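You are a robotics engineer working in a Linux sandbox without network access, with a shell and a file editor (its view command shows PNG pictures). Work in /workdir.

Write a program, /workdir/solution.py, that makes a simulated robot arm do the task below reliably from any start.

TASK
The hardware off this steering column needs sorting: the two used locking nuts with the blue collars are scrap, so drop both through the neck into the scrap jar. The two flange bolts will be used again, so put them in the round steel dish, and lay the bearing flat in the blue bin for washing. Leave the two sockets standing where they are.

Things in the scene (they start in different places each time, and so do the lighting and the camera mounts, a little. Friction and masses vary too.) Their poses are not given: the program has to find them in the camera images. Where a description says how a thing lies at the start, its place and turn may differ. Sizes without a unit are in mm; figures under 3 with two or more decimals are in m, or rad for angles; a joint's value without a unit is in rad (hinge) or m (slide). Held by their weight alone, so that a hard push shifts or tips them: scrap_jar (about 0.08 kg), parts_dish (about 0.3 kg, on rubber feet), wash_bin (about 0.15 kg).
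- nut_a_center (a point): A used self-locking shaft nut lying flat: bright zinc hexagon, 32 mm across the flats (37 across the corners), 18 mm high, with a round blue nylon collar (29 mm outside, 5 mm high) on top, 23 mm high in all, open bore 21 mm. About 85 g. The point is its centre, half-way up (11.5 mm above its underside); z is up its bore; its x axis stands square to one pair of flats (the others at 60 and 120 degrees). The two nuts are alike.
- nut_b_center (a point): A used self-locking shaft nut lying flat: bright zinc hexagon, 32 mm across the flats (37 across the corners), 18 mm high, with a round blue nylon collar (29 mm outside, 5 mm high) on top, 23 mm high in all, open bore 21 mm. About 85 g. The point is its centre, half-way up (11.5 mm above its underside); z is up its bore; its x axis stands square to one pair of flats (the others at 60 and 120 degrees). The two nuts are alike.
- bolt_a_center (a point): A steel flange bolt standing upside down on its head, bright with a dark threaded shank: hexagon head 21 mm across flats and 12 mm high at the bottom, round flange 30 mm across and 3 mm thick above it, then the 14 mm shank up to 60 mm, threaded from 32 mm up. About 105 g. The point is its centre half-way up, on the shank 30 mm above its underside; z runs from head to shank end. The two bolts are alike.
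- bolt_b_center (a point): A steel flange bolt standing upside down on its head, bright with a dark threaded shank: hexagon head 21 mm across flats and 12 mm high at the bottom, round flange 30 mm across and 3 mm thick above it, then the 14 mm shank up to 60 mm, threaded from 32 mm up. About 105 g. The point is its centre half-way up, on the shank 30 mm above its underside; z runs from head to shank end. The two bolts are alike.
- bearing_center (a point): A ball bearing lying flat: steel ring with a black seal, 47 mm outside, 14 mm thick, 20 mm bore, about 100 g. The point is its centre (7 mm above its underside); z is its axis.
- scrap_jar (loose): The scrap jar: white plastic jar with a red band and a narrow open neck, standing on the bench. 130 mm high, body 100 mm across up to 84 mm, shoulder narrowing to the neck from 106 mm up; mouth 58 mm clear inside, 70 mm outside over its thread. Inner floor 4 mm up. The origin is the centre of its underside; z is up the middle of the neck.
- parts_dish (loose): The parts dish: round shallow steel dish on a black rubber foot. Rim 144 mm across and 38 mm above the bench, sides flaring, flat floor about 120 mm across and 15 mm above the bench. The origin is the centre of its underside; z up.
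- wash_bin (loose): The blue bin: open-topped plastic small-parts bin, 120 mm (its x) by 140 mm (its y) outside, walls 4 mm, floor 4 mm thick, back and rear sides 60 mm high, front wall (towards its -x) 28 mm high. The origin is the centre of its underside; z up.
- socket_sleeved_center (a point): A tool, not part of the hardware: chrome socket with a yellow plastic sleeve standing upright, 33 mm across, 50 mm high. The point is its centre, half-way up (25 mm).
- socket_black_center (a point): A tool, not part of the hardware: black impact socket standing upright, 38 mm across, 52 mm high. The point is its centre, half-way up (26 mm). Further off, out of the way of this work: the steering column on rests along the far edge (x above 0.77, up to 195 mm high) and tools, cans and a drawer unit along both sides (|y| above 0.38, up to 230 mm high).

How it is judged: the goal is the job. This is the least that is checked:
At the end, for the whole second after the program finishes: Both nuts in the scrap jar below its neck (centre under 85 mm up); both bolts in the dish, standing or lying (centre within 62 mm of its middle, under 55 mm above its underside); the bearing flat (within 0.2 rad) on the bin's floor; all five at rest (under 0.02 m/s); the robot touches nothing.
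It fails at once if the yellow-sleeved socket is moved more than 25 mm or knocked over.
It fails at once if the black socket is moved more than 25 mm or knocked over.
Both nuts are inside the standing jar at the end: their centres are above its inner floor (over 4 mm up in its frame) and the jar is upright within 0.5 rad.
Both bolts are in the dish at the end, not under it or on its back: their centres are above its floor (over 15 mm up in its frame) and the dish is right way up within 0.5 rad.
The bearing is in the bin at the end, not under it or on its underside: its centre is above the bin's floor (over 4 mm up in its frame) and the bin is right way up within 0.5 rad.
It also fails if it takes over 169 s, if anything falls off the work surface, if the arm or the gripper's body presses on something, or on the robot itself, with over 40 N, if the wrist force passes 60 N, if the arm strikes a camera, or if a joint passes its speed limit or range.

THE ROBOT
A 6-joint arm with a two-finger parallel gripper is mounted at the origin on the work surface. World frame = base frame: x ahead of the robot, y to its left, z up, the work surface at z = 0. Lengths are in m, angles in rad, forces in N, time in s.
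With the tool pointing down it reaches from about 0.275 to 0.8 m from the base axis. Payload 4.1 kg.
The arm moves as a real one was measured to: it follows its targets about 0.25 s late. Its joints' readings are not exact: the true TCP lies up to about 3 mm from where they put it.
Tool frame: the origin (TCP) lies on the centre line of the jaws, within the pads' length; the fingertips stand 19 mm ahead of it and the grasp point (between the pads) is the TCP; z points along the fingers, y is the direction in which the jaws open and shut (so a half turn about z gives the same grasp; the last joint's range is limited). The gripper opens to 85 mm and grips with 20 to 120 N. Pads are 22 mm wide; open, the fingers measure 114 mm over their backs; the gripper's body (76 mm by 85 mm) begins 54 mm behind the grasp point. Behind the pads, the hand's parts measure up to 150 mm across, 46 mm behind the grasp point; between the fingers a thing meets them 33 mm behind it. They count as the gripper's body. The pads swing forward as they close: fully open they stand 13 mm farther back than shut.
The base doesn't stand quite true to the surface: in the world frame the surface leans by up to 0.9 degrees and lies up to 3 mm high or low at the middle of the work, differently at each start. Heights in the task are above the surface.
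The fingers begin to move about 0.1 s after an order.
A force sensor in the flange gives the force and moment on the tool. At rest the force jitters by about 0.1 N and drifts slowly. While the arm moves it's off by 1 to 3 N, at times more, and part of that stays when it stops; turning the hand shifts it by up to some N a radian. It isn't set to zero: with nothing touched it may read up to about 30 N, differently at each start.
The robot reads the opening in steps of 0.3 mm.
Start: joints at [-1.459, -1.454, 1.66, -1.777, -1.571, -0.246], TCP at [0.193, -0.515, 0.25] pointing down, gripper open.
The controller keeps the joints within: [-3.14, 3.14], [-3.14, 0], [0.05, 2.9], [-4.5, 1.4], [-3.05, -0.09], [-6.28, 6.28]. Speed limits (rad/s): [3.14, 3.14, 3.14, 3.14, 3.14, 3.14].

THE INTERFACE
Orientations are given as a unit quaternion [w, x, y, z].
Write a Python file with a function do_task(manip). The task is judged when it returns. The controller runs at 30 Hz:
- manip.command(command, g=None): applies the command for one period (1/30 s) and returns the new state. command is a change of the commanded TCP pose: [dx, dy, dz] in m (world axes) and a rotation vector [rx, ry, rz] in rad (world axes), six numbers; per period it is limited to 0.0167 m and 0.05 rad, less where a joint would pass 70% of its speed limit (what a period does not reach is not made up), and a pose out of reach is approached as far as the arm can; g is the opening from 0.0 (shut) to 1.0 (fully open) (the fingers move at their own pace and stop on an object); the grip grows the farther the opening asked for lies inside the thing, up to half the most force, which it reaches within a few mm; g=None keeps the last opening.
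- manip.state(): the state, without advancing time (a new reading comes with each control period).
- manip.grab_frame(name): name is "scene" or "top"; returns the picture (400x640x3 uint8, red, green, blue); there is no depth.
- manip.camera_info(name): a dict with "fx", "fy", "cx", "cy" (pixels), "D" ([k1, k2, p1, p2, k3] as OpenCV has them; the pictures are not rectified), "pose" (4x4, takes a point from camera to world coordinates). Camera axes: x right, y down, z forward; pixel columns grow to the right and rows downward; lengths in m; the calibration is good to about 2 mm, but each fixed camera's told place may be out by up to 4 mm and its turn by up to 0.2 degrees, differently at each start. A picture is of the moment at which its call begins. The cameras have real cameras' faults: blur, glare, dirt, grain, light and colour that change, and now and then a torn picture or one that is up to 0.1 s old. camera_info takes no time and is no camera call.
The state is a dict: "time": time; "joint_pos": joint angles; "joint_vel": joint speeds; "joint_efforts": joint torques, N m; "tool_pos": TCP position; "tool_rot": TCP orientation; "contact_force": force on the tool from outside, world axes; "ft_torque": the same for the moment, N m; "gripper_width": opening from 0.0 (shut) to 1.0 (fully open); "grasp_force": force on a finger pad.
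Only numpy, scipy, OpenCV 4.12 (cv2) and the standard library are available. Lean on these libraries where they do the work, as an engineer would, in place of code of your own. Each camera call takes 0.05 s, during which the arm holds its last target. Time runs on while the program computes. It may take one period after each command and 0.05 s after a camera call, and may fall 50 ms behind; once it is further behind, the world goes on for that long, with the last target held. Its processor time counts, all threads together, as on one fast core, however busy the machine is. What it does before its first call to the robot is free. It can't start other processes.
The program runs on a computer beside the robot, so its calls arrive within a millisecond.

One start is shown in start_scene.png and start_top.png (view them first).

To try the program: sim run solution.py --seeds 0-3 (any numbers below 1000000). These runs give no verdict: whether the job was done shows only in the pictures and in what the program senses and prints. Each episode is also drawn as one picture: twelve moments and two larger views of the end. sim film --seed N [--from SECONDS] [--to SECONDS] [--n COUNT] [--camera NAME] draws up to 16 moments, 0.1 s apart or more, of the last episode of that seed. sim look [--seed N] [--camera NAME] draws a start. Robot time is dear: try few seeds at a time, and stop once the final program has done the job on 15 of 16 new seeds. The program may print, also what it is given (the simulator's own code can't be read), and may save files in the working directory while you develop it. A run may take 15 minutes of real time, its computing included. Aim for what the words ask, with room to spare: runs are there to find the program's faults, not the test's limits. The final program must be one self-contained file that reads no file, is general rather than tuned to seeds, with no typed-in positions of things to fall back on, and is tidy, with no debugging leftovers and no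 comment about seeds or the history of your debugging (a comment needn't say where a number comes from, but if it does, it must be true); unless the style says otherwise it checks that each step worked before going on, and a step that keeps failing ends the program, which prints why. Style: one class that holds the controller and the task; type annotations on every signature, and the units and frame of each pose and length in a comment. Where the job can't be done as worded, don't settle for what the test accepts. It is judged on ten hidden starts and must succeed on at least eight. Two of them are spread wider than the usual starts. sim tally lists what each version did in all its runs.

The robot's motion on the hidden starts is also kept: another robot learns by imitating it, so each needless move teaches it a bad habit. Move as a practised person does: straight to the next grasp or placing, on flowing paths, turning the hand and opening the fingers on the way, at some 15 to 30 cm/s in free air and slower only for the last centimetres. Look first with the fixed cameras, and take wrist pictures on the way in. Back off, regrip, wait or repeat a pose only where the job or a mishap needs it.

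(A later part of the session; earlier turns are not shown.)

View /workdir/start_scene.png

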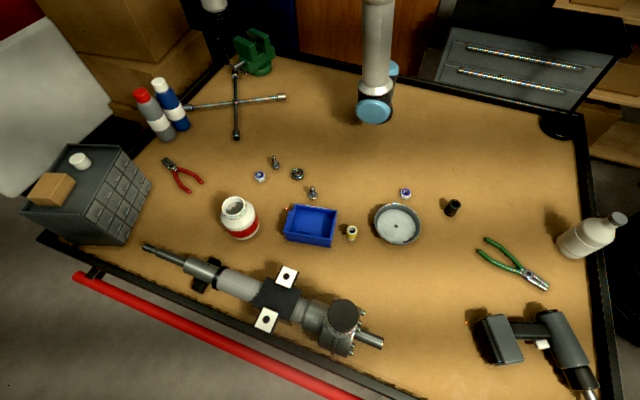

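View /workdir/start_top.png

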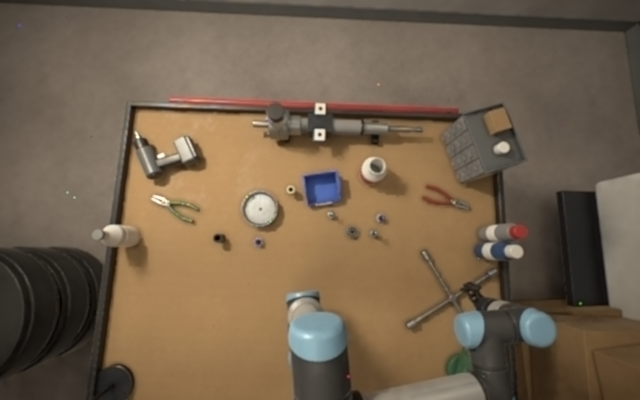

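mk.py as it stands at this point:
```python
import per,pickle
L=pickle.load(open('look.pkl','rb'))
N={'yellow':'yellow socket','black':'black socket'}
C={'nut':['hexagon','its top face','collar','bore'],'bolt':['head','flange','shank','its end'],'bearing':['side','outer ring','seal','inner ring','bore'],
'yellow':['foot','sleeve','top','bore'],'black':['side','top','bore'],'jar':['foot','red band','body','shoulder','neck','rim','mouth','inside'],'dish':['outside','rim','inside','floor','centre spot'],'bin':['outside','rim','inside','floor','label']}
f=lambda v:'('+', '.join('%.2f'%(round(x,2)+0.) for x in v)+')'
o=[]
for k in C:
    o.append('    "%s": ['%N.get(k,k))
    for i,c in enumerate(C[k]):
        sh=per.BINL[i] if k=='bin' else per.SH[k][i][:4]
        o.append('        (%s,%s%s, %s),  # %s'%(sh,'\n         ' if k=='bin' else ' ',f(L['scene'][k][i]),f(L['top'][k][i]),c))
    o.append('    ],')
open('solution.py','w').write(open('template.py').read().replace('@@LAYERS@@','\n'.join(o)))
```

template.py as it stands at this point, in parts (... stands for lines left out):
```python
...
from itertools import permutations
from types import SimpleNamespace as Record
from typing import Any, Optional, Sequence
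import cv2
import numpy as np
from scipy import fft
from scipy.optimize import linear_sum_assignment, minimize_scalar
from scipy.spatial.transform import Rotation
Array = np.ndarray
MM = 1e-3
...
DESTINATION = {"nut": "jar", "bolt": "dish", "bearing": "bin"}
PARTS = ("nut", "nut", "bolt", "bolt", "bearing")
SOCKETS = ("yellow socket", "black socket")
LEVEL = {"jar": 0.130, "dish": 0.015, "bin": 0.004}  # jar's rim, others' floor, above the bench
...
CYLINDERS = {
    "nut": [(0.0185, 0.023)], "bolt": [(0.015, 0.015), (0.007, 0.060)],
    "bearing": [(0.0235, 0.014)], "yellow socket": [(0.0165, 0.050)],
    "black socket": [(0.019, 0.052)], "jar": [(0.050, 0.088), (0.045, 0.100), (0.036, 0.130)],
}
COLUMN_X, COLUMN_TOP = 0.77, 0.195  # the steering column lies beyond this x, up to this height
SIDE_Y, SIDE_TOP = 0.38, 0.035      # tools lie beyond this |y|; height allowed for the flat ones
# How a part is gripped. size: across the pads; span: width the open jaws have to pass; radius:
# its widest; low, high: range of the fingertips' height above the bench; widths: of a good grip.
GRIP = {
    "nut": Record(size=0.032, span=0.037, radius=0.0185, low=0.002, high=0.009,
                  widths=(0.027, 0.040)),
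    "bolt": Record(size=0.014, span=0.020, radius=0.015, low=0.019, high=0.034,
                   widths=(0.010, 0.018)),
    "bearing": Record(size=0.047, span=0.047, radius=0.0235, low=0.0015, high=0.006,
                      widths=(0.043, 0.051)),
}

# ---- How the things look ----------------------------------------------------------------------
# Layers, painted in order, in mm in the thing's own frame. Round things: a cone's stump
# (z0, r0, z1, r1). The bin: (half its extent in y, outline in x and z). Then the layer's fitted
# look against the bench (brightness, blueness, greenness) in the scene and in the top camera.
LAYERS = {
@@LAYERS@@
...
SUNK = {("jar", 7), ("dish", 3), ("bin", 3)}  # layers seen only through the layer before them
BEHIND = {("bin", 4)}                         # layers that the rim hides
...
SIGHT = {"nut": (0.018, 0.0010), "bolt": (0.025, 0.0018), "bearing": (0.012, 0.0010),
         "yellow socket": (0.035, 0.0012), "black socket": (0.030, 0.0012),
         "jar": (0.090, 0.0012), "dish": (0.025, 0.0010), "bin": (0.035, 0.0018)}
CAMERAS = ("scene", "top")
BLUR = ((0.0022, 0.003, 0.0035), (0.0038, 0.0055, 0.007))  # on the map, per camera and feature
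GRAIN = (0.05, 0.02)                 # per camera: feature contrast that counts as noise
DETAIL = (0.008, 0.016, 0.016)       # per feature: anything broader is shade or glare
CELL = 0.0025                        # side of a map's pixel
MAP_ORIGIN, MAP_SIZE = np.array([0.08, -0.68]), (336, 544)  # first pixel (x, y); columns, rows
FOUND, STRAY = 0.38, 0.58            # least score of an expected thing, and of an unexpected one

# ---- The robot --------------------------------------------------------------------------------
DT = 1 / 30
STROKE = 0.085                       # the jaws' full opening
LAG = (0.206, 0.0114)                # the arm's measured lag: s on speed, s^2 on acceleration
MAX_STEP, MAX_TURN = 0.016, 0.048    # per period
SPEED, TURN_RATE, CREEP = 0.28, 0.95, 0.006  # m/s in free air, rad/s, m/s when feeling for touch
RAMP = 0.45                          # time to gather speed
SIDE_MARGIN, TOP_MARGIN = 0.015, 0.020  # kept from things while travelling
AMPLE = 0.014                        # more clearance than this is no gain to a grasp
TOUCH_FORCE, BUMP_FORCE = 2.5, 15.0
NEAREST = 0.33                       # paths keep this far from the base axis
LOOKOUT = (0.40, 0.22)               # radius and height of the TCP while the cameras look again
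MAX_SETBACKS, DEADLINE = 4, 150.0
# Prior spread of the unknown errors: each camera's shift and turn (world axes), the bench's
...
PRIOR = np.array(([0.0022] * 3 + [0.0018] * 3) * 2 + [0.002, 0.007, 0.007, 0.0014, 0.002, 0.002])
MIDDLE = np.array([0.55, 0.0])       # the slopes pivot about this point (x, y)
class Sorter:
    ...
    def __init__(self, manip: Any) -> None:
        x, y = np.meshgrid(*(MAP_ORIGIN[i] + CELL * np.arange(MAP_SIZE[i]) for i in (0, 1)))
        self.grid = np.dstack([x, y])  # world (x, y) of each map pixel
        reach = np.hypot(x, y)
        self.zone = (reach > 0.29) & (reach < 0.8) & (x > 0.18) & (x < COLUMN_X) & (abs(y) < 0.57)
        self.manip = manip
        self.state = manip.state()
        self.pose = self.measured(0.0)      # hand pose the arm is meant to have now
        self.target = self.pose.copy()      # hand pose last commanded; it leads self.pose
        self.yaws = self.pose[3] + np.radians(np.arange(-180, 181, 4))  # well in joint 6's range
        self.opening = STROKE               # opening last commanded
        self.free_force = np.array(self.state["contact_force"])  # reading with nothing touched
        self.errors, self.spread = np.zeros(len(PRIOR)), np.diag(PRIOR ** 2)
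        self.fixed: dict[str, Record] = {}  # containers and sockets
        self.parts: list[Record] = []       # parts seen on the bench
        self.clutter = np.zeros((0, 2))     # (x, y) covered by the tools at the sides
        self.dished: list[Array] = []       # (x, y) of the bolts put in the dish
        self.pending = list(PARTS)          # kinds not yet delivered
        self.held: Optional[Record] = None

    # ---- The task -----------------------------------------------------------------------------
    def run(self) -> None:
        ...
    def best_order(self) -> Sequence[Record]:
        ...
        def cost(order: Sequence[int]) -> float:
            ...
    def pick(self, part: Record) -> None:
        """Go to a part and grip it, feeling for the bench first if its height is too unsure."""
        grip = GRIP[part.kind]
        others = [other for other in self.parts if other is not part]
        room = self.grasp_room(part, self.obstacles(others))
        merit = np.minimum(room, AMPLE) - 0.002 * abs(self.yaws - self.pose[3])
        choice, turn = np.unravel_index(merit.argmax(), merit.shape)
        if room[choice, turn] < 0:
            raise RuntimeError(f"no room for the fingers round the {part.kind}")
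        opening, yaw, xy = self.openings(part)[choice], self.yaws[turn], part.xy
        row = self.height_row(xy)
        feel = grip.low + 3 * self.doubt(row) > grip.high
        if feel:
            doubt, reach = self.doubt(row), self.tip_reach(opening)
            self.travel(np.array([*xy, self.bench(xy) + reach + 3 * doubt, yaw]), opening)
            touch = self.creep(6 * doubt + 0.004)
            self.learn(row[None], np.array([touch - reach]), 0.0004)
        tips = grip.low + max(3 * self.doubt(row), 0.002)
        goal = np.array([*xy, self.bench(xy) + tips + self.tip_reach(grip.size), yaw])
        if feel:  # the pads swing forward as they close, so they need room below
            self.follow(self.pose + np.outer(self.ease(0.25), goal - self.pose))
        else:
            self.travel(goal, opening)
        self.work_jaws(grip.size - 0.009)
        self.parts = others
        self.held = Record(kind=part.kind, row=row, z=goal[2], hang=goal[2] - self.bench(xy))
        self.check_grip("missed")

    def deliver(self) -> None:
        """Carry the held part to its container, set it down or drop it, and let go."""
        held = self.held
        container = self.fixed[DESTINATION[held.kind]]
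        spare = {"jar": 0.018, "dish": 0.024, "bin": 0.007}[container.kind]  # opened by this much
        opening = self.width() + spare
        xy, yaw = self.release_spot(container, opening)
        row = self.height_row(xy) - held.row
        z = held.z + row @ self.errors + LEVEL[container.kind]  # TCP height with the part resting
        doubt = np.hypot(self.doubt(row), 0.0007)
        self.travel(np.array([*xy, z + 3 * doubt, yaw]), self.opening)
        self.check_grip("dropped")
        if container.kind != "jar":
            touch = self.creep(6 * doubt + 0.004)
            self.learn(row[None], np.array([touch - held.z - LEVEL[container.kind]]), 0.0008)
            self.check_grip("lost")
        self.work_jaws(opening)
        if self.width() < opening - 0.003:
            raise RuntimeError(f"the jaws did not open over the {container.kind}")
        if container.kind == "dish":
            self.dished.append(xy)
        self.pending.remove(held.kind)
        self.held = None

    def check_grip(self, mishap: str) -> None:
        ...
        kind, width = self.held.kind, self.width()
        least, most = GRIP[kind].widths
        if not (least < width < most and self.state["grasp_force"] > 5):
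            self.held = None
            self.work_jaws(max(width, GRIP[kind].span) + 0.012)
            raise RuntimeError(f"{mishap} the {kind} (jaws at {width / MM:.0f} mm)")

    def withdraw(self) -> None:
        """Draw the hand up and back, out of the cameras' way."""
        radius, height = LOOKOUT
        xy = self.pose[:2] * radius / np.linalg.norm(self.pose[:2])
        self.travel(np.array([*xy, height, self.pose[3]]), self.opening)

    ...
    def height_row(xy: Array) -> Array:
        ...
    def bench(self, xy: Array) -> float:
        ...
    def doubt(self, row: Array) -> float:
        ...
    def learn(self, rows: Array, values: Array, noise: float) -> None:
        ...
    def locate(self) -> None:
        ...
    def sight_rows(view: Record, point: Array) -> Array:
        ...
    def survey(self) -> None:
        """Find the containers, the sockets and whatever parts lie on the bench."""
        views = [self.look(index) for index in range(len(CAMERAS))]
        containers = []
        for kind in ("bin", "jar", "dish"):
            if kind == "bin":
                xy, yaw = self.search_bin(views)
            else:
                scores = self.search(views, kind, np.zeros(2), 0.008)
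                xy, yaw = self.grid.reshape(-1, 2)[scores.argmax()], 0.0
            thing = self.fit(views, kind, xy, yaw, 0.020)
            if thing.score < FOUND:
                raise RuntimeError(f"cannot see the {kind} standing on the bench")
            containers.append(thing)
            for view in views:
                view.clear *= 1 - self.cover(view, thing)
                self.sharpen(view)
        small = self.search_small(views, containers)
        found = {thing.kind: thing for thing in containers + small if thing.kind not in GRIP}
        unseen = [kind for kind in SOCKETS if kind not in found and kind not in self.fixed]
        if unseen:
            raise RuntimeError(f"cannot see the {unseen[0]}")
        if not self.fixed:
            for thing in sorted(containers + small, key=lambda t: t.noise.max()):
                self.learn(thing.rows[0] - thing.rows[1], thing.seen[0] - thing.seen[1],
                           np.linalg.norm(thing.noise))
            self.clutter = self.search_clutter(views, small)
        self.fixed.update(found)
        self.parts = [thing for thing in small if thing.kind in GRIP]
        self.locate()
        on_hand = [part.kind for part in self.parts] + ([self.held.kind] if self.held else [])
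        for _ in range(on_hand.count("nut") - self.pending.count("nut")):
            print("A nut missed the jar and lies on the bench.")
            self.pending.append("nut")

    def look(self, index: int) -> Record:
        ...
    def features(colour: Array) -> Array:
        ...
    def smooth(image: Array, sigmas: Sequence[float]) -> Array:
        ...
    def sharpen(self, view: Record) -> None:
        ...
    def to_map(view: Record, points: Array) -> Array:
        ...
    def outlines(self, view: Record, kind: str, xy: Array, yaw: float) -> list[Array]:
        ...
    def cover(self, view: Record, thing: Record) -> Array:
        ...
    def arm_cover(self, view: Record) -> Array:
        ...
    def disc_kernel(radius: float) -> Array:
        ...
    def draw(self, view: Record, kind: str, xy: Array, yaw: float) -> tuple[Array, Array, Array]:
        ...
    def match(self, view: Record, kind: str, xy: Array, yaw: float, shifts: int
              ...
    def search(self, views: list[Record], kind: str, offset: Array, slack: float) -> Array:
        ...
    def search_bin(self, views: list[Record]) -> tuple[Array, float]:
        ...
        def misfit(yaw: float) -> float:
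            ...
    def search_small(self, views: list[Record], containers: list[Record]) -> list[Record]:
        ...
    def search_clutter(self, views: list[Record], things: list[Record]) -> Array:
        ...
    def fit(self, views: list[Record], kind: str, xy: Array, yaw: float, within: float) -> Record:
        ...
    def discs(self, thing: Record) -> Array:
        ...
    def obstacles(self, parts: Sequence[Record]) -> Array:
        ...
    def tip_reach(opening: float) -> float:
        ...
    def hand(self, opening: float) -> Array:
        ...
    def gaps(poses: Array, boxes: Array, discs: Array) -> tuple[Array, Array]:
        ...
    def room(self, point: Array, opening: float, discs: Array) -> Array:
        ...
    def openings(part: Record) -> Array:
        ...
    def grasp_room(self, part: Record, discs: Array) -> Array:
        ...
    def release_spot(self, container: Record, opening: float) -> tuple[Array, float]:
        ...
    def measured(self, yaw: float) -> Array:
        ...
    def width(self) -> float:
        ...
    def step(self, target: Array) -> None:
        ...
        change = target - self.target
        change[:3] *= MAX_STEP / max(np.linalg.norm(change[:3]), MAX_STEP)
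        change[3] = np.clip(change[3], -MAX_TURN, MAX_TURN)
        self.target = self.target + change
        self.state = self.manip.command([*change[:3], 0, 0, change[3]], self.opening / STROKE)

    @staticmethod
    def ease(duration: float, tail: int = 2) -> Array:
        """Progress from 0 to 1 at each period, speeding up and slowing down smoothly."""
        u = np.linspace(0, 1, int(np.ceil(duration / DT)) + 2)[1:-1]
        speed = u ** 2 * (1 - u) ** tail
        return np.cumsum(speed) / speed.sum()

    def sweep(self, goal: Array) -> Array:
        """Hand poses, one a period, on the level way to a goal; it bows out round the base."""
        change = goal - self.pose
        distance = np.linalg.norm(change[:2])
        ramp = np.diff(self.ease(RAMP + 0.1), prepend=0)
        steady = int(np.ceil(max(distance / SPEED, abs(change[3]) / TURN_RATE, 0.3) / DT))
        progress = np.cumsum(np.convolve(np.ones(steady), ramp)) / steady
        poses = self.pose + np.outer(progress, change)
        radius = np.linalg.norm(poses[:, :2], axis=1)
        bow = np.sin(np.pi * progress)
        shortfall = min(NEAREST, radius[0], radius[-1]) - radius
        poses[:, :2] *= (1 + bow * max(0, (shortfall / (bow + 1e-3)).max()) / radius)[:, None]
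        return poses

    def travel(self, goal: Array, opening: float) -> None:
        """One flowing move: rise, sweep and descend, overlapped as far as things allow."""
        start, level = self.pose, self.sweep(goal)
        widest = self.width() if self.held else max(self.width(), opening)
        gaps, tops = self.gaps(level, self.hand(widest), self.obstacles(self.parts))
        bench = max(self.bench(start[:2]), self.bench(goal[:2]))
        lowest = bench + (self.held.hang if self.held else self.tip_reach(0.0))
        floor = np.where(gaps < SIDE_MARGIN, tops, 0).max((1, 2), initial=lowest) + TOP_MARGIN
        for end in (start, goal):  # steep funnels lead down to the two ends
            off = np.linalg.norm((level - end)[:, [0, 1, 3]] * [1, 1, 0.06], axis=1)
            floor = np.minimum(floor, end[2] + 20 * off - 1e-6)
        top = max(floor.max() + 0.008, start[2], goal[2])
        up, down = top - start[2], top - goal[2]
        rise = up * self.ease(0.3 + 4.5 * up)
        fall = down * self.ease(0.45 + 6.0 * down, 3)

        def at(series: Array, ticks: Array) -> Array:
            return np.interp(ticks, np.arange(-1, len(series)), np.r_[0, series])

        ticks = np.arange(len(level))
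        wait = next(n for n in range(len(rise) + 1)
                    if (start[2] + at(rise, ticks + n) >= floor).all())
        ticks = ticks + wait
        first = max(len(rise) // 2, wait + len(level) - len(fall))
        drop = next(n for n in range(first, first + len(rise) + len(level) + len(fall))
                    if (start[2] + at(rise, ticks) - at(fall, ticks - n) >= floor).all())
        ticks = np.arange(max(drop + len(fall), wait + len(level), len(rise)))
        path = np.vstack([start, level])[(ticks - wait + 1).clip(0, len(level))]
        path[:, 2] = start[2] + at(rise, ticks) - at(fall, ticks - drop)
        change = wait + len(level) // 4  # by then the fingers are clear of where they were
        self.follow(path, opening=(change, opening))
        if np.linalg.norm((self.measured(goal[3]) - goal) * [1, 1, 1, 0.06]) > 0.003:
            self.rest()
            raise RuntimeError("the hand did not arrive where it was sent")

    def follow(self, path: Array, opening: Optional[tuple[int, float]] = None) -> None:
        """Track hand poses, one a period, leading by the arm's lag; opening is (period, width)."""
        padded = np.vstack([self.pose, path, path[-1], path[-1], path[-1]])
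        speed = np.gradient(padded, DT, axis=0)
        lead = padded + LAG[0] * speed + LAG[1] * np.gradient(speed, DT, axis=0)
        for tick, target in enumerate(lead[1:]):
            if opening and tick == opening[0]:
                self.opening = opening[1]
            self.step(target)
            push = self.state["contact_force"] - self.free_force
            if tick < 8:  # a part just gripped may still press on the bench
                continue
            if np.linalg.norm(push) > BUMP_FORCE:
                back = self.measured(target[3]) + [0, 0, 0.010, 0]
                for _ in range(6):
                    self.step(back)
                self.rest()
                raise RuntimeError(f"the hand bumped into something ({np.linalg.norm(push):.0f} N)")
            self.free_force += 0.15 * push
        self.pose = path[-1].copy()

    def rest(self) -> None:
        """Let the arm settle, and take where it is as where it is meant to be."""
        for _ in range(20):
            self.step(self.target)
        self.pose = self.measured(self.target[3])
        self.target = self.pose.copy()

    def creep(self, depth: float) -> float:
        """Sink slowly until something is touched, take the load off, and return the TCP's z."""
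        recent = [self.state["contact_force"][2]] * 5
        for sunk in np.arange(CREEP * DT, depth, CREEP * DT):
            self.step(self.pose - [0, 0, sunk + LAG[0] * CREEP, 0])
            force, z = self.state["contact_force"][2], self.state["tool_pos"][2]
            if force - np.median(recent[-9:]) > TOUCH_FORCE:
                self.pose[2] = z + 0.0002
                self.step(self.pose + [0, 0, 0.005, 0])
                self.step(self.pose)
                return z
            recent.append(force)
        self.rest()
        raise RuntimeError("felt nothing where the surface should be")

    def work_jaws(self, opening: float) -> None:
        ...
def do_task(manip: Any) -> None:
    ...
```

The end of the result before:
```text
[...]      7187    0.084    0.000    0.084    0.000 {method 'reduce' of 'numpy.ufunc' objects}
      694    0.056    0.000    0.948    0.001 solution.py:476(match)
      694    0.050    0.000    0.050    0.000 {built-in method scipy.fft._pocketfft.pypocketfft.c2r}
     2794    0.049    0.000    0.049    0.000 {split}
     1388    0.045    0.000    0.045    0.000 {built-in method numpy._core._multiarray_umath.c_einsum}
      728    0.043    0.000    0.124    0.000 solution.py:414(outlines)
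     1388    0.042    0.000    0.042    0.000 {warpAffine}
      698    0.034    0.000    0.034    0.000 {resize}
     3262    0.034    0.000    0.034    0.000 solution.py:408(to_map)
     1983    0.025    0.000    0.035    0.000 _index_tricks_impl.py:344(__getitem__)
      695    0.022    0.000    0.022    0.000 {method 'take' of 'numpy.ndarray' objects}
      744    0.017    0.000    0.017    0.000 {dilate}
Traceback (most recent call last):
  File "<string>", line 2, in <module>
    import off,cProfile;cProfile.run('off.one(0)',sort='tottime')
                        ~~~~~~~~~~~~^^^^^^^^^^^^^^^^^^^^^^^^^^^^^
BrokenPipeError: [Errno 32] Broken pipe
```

```bash
cd /workdir; mkdir -p logs; cat > tail.py <<'E'


# ---------------- development logging ----------------
import pickle, time
class Tap:
    def __init__(s,m): s.m=m; s.log=[]; s.frames=[]; s.ev=[]
    def state(s): return s.m.state()
    def camera_info(s,n): return s.m.camera_info(n)
    def grab_frame(s,n):
        f=s.m.grab_frame(n); s.frames.append((n,f)); return f
    def command(s,c,g=None):
        st=s.m.command(c,g); s.log.append([st['time'],*st['tool_pos'],*st['contact_force'],st['gripper_width']*85,st['grasp_force'],*c[:3],c[5],*st['joint_pos']]); return st
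class Dev(Sorter):
    def peak(s,i):
        l=np.array(s.manip.log[i:]); return np.linalg.norm(l[:,4:7]-s.free_force,axis=1).max() if len(l) else 0
    def survey(s):
        old={k:t.xy for k,t in s.fixed.items()}
        super().survey()
        print('%.1f survey'%s.state['time'],[(t.kind[:4],round(float(t.score),2)) for t in s.parts],'moved',{k[:4]:round(1e3*float(np.linalg.norm(s.fixed[k].xy-old[k])),1) for k in old})
    def creep(s,d):
        z0=s.pose[2]; i=len(s.manip.log); z=super().creep(d); s.msg+=' creep %.1f of mid %.1f'%((z0-z)*1e3,(d-.004)*500); return z
    def pick(s,p):
        s.msg=''; i=len(s.manip.log)
        try: super().pick(p)
        finally: print('%.1f pick %s %s w=%.1f F=%.0f peak %.0f bench %.1f%s'%(s.state['time'],p.kind,p.xy.round(3),s.width()*1e3,s.state['grasp_force'],s.peak(i),s.bench(p.xy)*1e3,s.msg))
    def deliver(s):
        s.msg=''; i=len(s.manip.log)
        try: super().deliver()
        finally: print('%.1f    put peak %.0f%s'%(s.state['time'],s.peak(i),s.msg))
def do_task(manip):
    t=Tap(manip); s=Dev(t); s0=manip.state()
    try: s.run()
    finally:
        d=dict(state=s0,log=np.array(t.log),fixed={k:v.xy for k,v in s.fixed.items()},end_state=s.state)
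        for n in CAMERAS:
            f=[f for m,f in t.frames if m==n]; d[n]=f[:5]; d[n+'_end']=f[-5:]; d[n+'_info']=manip.camera_info(n)
        pickle.dump(d,open('data/%d.pkl'%(time.time()*1000),'wb'))
E
cat > go.sh <<'E'
python3 mk.py; cat solution.py ${TAIL:-tail.py} > dev.py
for s in "$@"; do sim run dev.py --seeds $s | grep -v '^1 run\|printed'; mv data/*.pkl logs/$s.pkl; done
E
bash go.sh 4
```

```text
seed 4: ran (35.48 s, 1.71 s of it while the program computed)
  peaks (forces smoothed over 0.04 s; joint_speed as a share of its limit): {'wrist_N': 12.15, 'joint_speed': 0.34}
    0.0 survey [('nut', 0.89), ('nut', 0.85), ('bolt', 0.86), ('bolt', 0.8), ('bear', 0.59)] moved {}
    4.0 pick bolt [ 0.322 -0.291] w=12.4 F=59 peak 3 bench 1.0
    9.0    put peak 9 creep 10.4 of mid 7.6
    12.7 pick bearing [0.457 0.124] w=43.6 F=60 peak 17 bench 2.0 creep 6.2 of mid 7.5
    16.7    put peak 8 creep 5.5 of mid 5.1
    19.5 pick bolt [ 0.485 -0.026] w=12.4 F=58 peak 4 bench 2.2
    22.4    put peak 8 creep 2.0 of mid 2.3
    24.5 pick nut [0.535 0.314] w=32.2 F=59 peak 15 bench 1.0
    26.9    put peak 7
    29.3 pick nut [0.497 0.038] w=30.3 F=59 peak 7 bench 1.9
    31.3    put peak 7
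    33.0 survey [] moved {'bin': 0.4, 'jar': 4.1, 'dish': 0.3, 'yell': 0.1, 'blac': 0.1}
    Done: nuts in the jar, bolts in the dish, bearing in the bin.
seed 4 drawn, picture: /workdir/pics/film_26_4.png
```

View /workdir/pics/film_26_4.png

```bash
cd /workdir; cat > plot.py <<'E'
import pickle,sys,cv2,numpy as np
d=pickle.load(open(f'logs/{sys.argv[1]}.pkl','rb'));l=d['log'];t=l[:,0]
v=np.linalg.norm(np.gradient(l[:,1:4],t,axis=0),axis=1);vh=np.linalg.norm(np.gradient(l[:,1:3],t,axis=0),axis=1)
W=1800;rows=[]
for ser,lo,hi,name in(([l[:,3]],0,.26,'z'),([v,vh],0,.4,'speed'),([l[:,i]-np.median(l[:,i]) for i in(4,5,6)],-20,20,'F'),([l[:,7],l[:,8]],0,90,'w,grip'),([np.linalg.norm(l[:,9:12],axis=1)*30,abs(l[:,12])*10],0,.55,'cmd v, w/3')):
    im=np.full((240,W,3),255,'u1')
    for s in range(int(t[-1])+1):x=int(s/t[-1]*W);cv2.line(im,(x,0),(x,240),(225,)*3);cv2.putText(im,str(s),(x,236),0,.35,(0,0,0))
    for y,c in zip(ser,((200,0,0),(0,150,0),(0,0,220))):cv2.polylines(im,[np.c_[t/t[-1]*W,230-(y-lo)/(hi-lo)*225].astype('i4')],False,c,1,cv2.LINE_AA)
    cv2.putText(im,f'{name} {lo}..{hi}',(5,15),0,.5,(0,0,0));rows.append(im)
cv2.imwrite('pics/p.png',np.vstack(rows))
E
python3 plot.py 4
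```

View /workdir/pics/p.png

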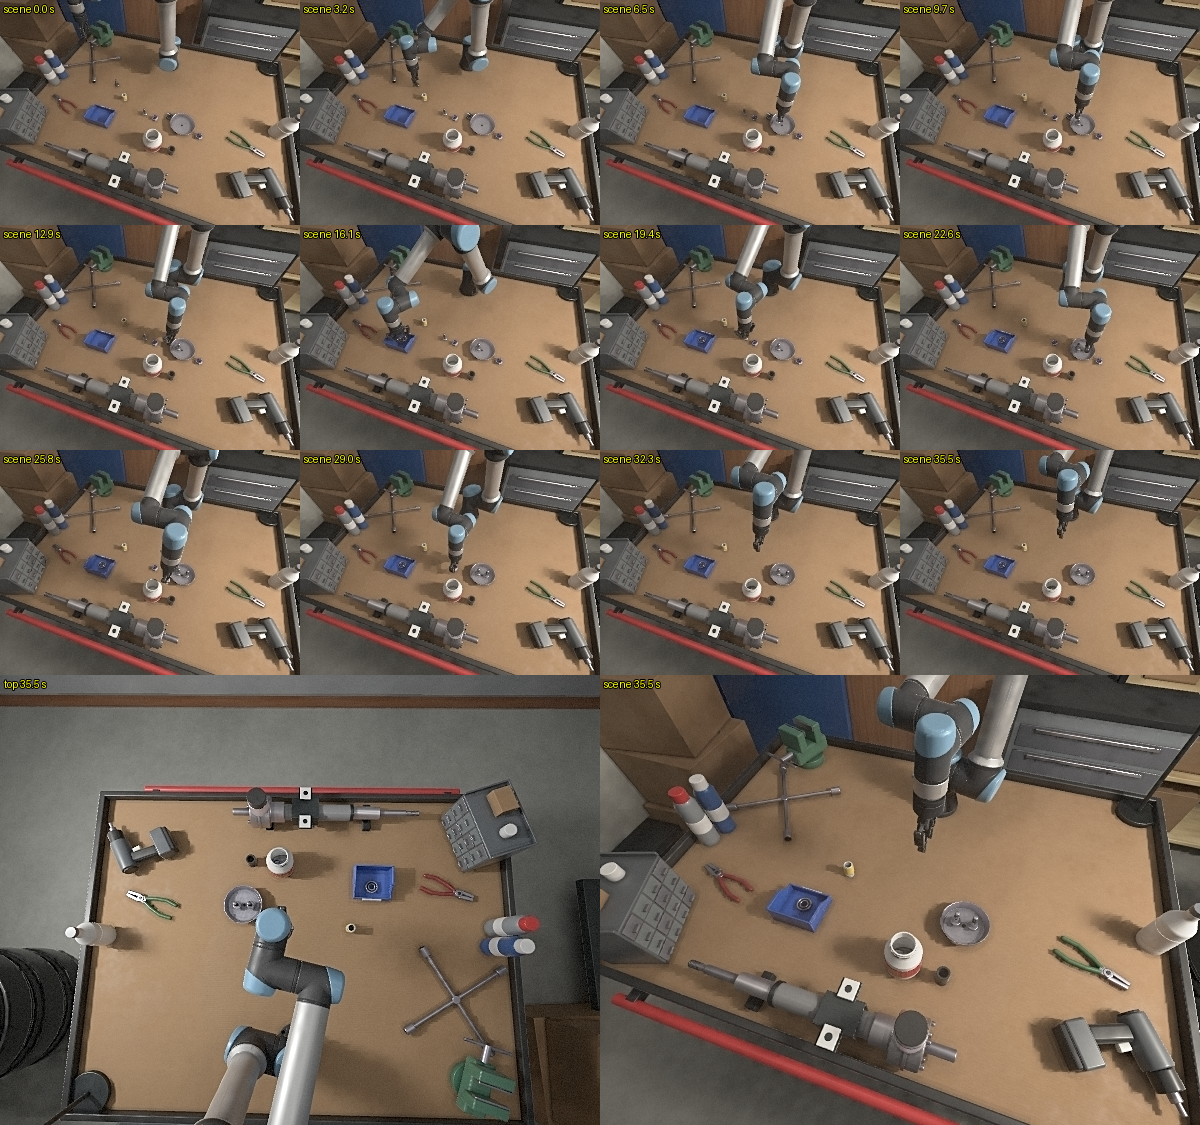

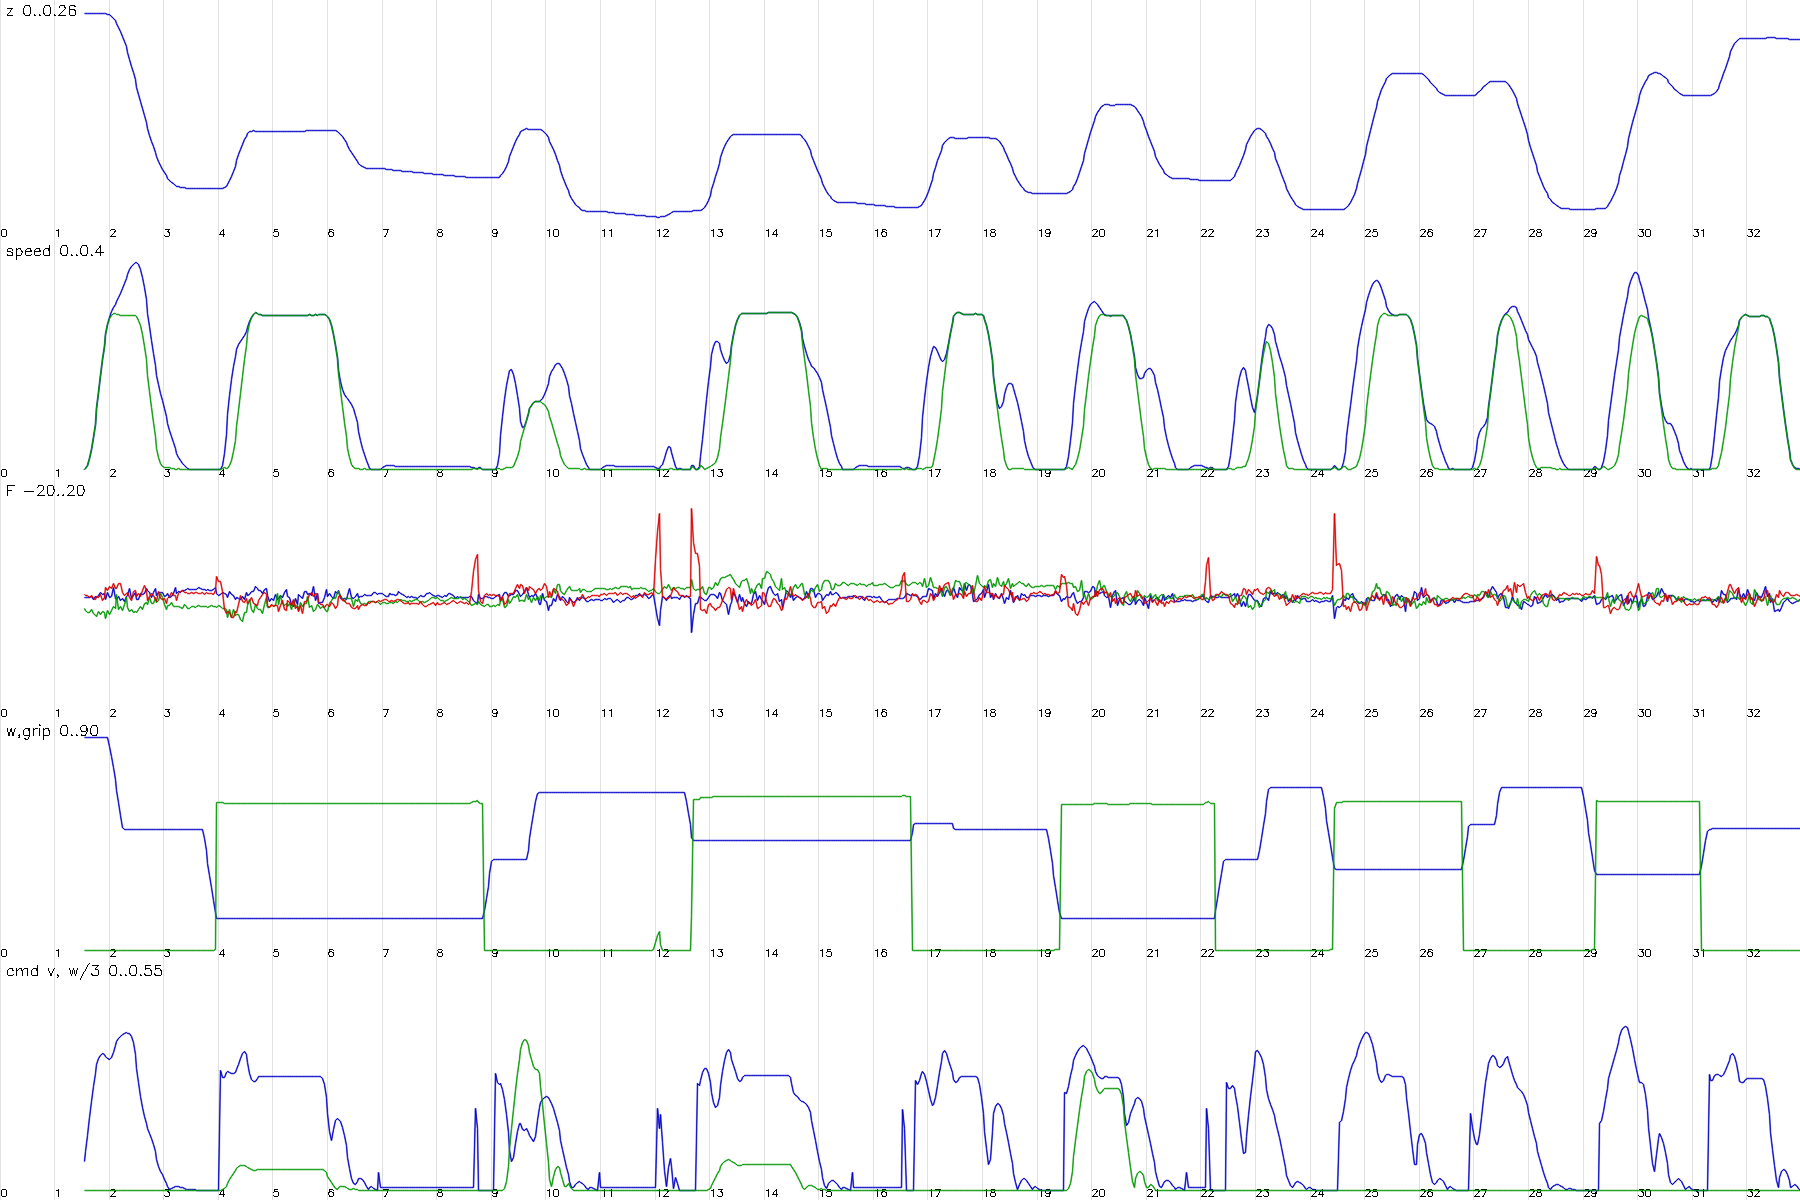

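```bash
cd /workdir; sim film --seed 4 --from 26.5 --to 27.3 --n 9 --camera scene; sim film --seed 4 --from 30.9 --to 31.7 --n 4 --camera scene; python3 -c "
import cv2,glob,os
for f in sorted(glob.glob('pics/film*'),key=os.path.getmtime)[-2:]:print(f,cv2.imread(f).shape)"
```

```text
picture: /workdir/pics/part_0_4.png
picture: /workdir/pics/part_1_4.png
pics/film_25_3.png (1125, 1200, 3)
pics/film_26_4.png (1125, 1200, 3)
```

View /workdir/pics/part_0_4.png

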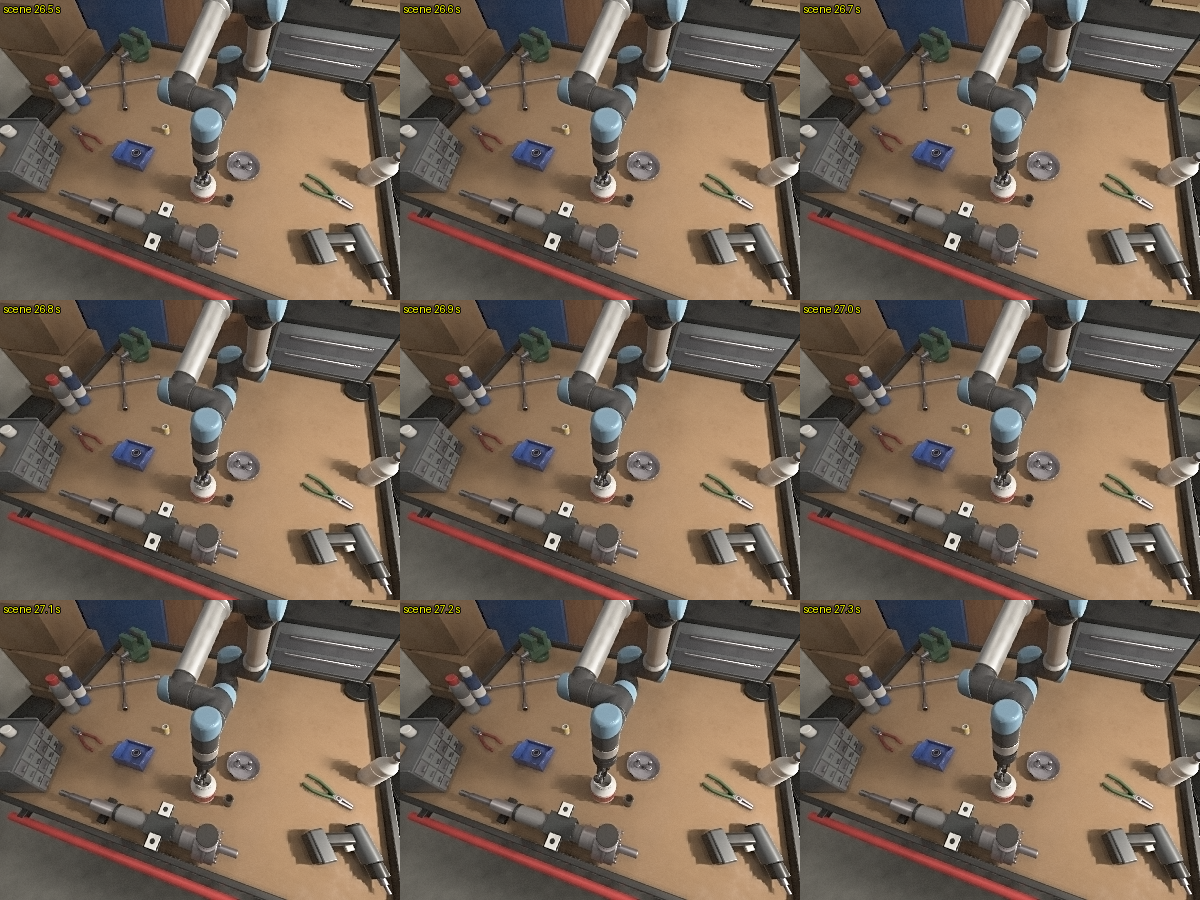

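```bash
cd /workdir; export OMP_NUM_THREADS=1 OPENBLAS_NUM_THREADS=1; cat > ed.py <<'E'
s=open('template.py').read()
def rep(a,b):
    global s
    assert s.count(a)==1,a
    s=s.replace(a,b);open('template.py','w').write(s)
E
python3 - <<'E'
from ed import rep
rep("widths=(0.027, 0.040)","widths=(0.025, 0.040)")
rep("widths=(0.010, 0.018)","widths=(0.008, 0.018)")
rep("widths=(0.043, 0.051)","widths=(0.039, 0.050)")
rep("""SPEED, TURN_RATE, CREEP = 0.28, 0.95, 0.006  # m/s in free air, rad/s, m/s when feeling for touch
RAMP = 0.45                          # time to gather speed
""","""SPEED, TURN_RATE = 0.26, 0.95        # m/s and rad/s in free air
RAMP = 0.55                          # time to gather speed
FEEL, SET_DOWN = 0.007, 0.012        # m/s towards a touch: fingertips are stiffer than a held part
""")
rep("self.ease(RAMP + 0.1)","self.ease(RAMP)")
rep("""            touch = self.creep(6 * doubt + 0.004)
            self.learn(row[None], np.array([touch - reach])""","""            touch = self.creep(6 * doubt + 0.004, FEEL)
            self.learn(row[None], np.array([touch - reach])""")
rep("touch = self.creep(6 * doubt + 0.004)\n","touch = self.creep(6 * doubt + 0.004, SET_DOWN)\n")
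rep("def creep(self, depth: float)","def creep(self, depth: float, speed: float)")
rep("np.arange(CREEP * DT, depth, CREEP * DT)","np.arange(speed * DT, depth, speed * DT)")
rep("LAG[0] * CREEP","LAG[0] * speed")
rep("def ease(duration: float, tail: int = 2)","def ease(duration: float)")
rep("u ** 2 * (1 - u) ** tail","(u * (1 - u)) ** 2")
rep("self.ease(0.3 + 4.5 * up)","self.ease(0.35 + 6.0 * up)")
rep("self.ease(0.45 + 6.0 * down, 3)","self.ease(0.5 + 6.5 * down)")
rep("path, path[-1], path[-1], path[-1]])","path, path[-1], path[-1]])")
rep("""        self.work_jaws(grip.size - 0.009)
        self.parts = others
        self.held = Record(kind=part.kind, row=row, z=goal[2], hang=goal[2] - self.bench(xy))
        self.check_grip("missed")
""","""        self.opening = grip.size - 0.010
        self.step(self.pose)
        view = self.look(0) if self.jar_struck else None  # while the jaws close
        self.work_jaws(self.opening)
        self.parts = others
        self.held = Record(kind=part.kind, row=row, z=goal[2], hang=goal[2] - self.bench(xy))
        self.check_grip("missed")
        if view:
            self.check_jar(view)
""")
rep("""        spare = {"jar": 0.018, "dish": 0.024, "bin": 0.007}[container.kind]  # opened by this much
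        opening = self.width() + spare
""","""        opening = GRIP[held.kind].size + {"jar": 0.020, "dish": 0.022, "bin": 0.005}[container.kind]
""")
rep("""            self.dished.append(xy)
""","""            self.dished.append(xy)
        self.jar_struck |= container.kind == "jar"
""")
rep("""        self.held: Optional[Record] = None
""","""        self.held: Optional[Record] = None
        self.jar_struck = False             # a nut has dropped since the jar was last seen
""")
rep("""        self.fixed.update(found)
""","""        self.fixed.update(found)
        self.jar_struck = False
""")
rep("""    def withdraw(self)""","""    def check_jar(self, view: Record) -> None:
        \"\"\"A falling nut can nudge the light jar: see that it still stands, and where.\"\"\"
        jar = self.fixed["jar"]
        if np.average(view.clear, weights=self.cover(view, jar)) < 0.6:
            return
        now = self.fit([view], "jar", jar.seen[view.index], 0.0, 0.020)
        if now.score < FOUND:
            raise RuntimeError("the jar is no longer where it stood")
        jar.seen += now.xy - jar.seen[view.index]
        self.jar_struck = False
        self.locate()

    def withdraw(self)""")
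t=open('tail.py').read()
t=t.replace("def creep(s,d):","""def check_jar(s,v):
        a=s.fixed['jar'].xy; super().check_jar(v); s.msg+=' jar shift %s%s'%((1e3*(s.fixed['jar'].xy-a)).round(1),' HIDDEN' if s.jar_struck else '')
    def check_grip(s,m):
        if m=='dropped':
            s.msg+=' %s w=%.1f'%(s.held.kind,s.width()*1e3)
            if s.held.kind=='nut' and SNAP: s.manip.snaps.append((s.pose.copy(),[s.manip.m.grab_frame('scene') for _ in range(3)]))
        super().check_grip(m)
    def creep(s,d,v):""").replace("super().creep(d)","super().creep(d,v)").replace("s.ev=[]","s.snaps=[]").replace("end_state=","snaps=t.snaps,end_state=").replace("import pickle, time","import pickle, time\nSNAP=True")
open('tail.py','w').write(t)
E
bash go.sh 14 11 21 23
```

```text
seed 14: ran (39.69 s, 1.79 s of it while the program computed)
  peaks (forces smoothed over 0.04 s; joint_speed as a share of its limit): {'wrist_N': 13.96, 'joint_speed': 0.38}
    0.0 survey [('nut', 0.91), ('nut', 0.87), ('bolt', 0.78), ('bolt', 0.85), ('bear', 0.63)] moved {}
    6.1 pick bearing [ 0.409 -0.441] w=43.6 F=60 peak 10 bench 0.5 creep 10.7 of mid 9.7
    10.1    put peak 14 bearing w=43.6 creep 5.2 of mid 6.1
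    12.6 pick nut [ 0.519 -0.065] w=33.1 F=59 peak 13 bench -0.2
    15.8    put peak 11 nut w=33.1
    18.2 pick bolt [0.394 0.329] w=12.1 F=59 peak 4 bench -1.4 jar shift [0.2 0.3]
    22.4    put peak 16 bolt w=12.1 creep 5.0 of mid 7.7
    24.8 pick nut [ 0.409 -0.224] w=33.4 F=58 peak 19 bench -0.6
    28.8    put peak 14 nut w=33.4
    30.9 pick bolt [0.548 0.291] w=12.4 F=58 peak 3 bench -2.3 jar shift [-0.9 -0.6]
    35.1    put peak 18 bolt w=12.4 creep 2.2 of mid 2.8
    37.1 survey [] moved {'bin': 0.4, 'jar': 0.2, 'dish': 0.3, 'yell': 0.0, 'blac': 0.1}
    Done: nuts in the jar, bolts in the dish, bearing in the bin.
seed 14 drawn, picture: /workdir/pics/film_27_14.png
seed 11: ran (35.63 s, 1.83 s of it while the program computed)
  peaks (forces smoothed over 0.04 s; joint_speed as a share of its limit): {'wrist_N': 16.03, 'joint_speed': 0.42}
    0.0 survey [('nut', 0.87), ('nut', 0.82), ('bolt', 0.72), ('bolt', 0.66), ('bear', 0.67)] moved {}
    4.1 pick bolt [ 0.366 -0.261] w=12.1 F=59 peak 3 bench 0.7
    6.7    put peak 15 bolt w=12.1 creep 3.4 of mid 4.3
    12.8 pick bearing [0.522 0.319] w=43.6 F=61 peak 19 bench -5.6 creep 12.4 of mid 8.5
    15.4    put peak 21 bearing w=43.6 creep 2.4 of mid 2.6
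    17.8 pick nut [0.483 0.011] w=30.6 F=58 peak 14 bench -3.1
    20.2    put peak 12 nut w=30.3
    22.6 pick nut [ 0.446 -0.074] w=30.3 F=57 peak 21 bench -2.5 jar shift [ 0.1 -0.2]
    25.0    put peak 12 nut w=30.3
    27.7 pick bolt [ 0.46  -0.161] w=12.4 F=59 peak 10 bench -1.7 jar shift [-0.8 -0.4]
    31.0    put peak 15 bolt w=12.4 creep 3.3 of mid 2.9
    33.0 survey [] moved {'bin': 0.5, 'jar': 0.2, 'dish': 0.3, 'yell': 0.4, 'blac': 0.2}
    Done: nuts in the jar, bolts in the dish, bearing in the bin.
seed 11 drawn, picture: /workdir/pics/film_28_11.png
seed 21: ran (39.83 s, 1.68 s of it while the program computed)
  peaks (forces smoothed over 0.04 s; joint_speed as a share of its limit): {'wrist_N': 11.5, 'joint_speed': 0.25}
    0.0 survey [('nut', 0.87), ('nut', 0.89), ('bolt', 0.85), ('bear', 0.7), ('bolt', 0.7)] moved {}
    6.0 pick bearing [ 0.451 -0.174] w=43.6 F=60 peak 15 bench 2.7 creep 7.0 of mid 7.7
    10.5    put peak 12 bearing w=43.6 creep 10.4 of mid 7.9
    12.7 pick bolt [0.444 0.318] w=12.4 F=59 peak 3 bench -1.3
    16.6    put peak 13 bolt w=12.4 creep 8.7 of mid 5.9
    19.6 pick nut [0.407 0.158] w=31.9 F=59 peak 22 bench 1.0
    23.1    put peak 11 nut w=31.9
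    25.5 pick bolt [ 0.399 -0.284] w=12.4 F=58 peak 10 bench 4.0 jar shift [-1.1 -6.9]
    28.7    put peak 12 bolt w=12.4 creep 4.3 of mid 3.4
    31.9 pick nut [0.488 0.239] w=31.5 F=59 peak 17 bench -0.5
    35.8    put peak 8 nut w=31.2
    37.4 survey [] moved {'bin': 0.4, 'jar': 3.0, 'dish': 0.3, 'yell': 0.1, 'blac': 0.0}
    Done: nuts in the jar, bolts in the dish, bearing in the bin.
seed 21 drawn, picture: /workdir/pics/film_29_21.png
seed 23: ran (34.93 s, 1.74 s of it while the program computed)
  peaks (forces smoothed over 0.04 s; joint_speed as a share of its limit): {'wrist_N': 15.61, 'joint_speed': 0.34}
    0.0 survey [('nut', 0.9), ('nut', 0.85), ('bolt', 0.76), ('bolt', 0.78), ('bear', 0.69)] moved {}
    5.7 pick bearing [ 0.411 -0.156] w=44.3 F=59 peak 21 bench 2.3 creep 5.8 of mid 7.7
    8.1    put peak 21 bearing w=44.3 creep 2.4 of mid 3.0
    10.6 pick nut [ 0.379 -0.39 ] w=32.5 F=59 peak 17 bench 3.2
    14.1    put peak 9 nut w=32.2
    17.0 pick bolt [ 0.569 -0.093] w=12.4 F=58 peak 11 bench 3.0 jar shift [-0.3  0. ]
    20.4    put peak 12 bolt w=12.4 creep 4.3 of mid 3.9
    23.1 pick bolt [0.401 0.244] w=12.4 F=58 peak 4 bench -0.0
    25.8    put peak 16 bolt w=12.4 creep 3.8 of mid 3.6
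    28.2 pick nut [0.475 0.109] w=33.1 F=59 peak 15 bench 1.2
    30.7    put peak 13 nut w=32.8
    32.4 survey [] moved {'bin': 0.3, 'jar': 2.3, 'dish': 0.2, 'yell': 0.0, 'blac': 1.4}
    Done: nuts in the jar, bolts in the dish, bearing in the bin.
seed 23 drawn, picture: /workdir/pics/film_30_23.png
```

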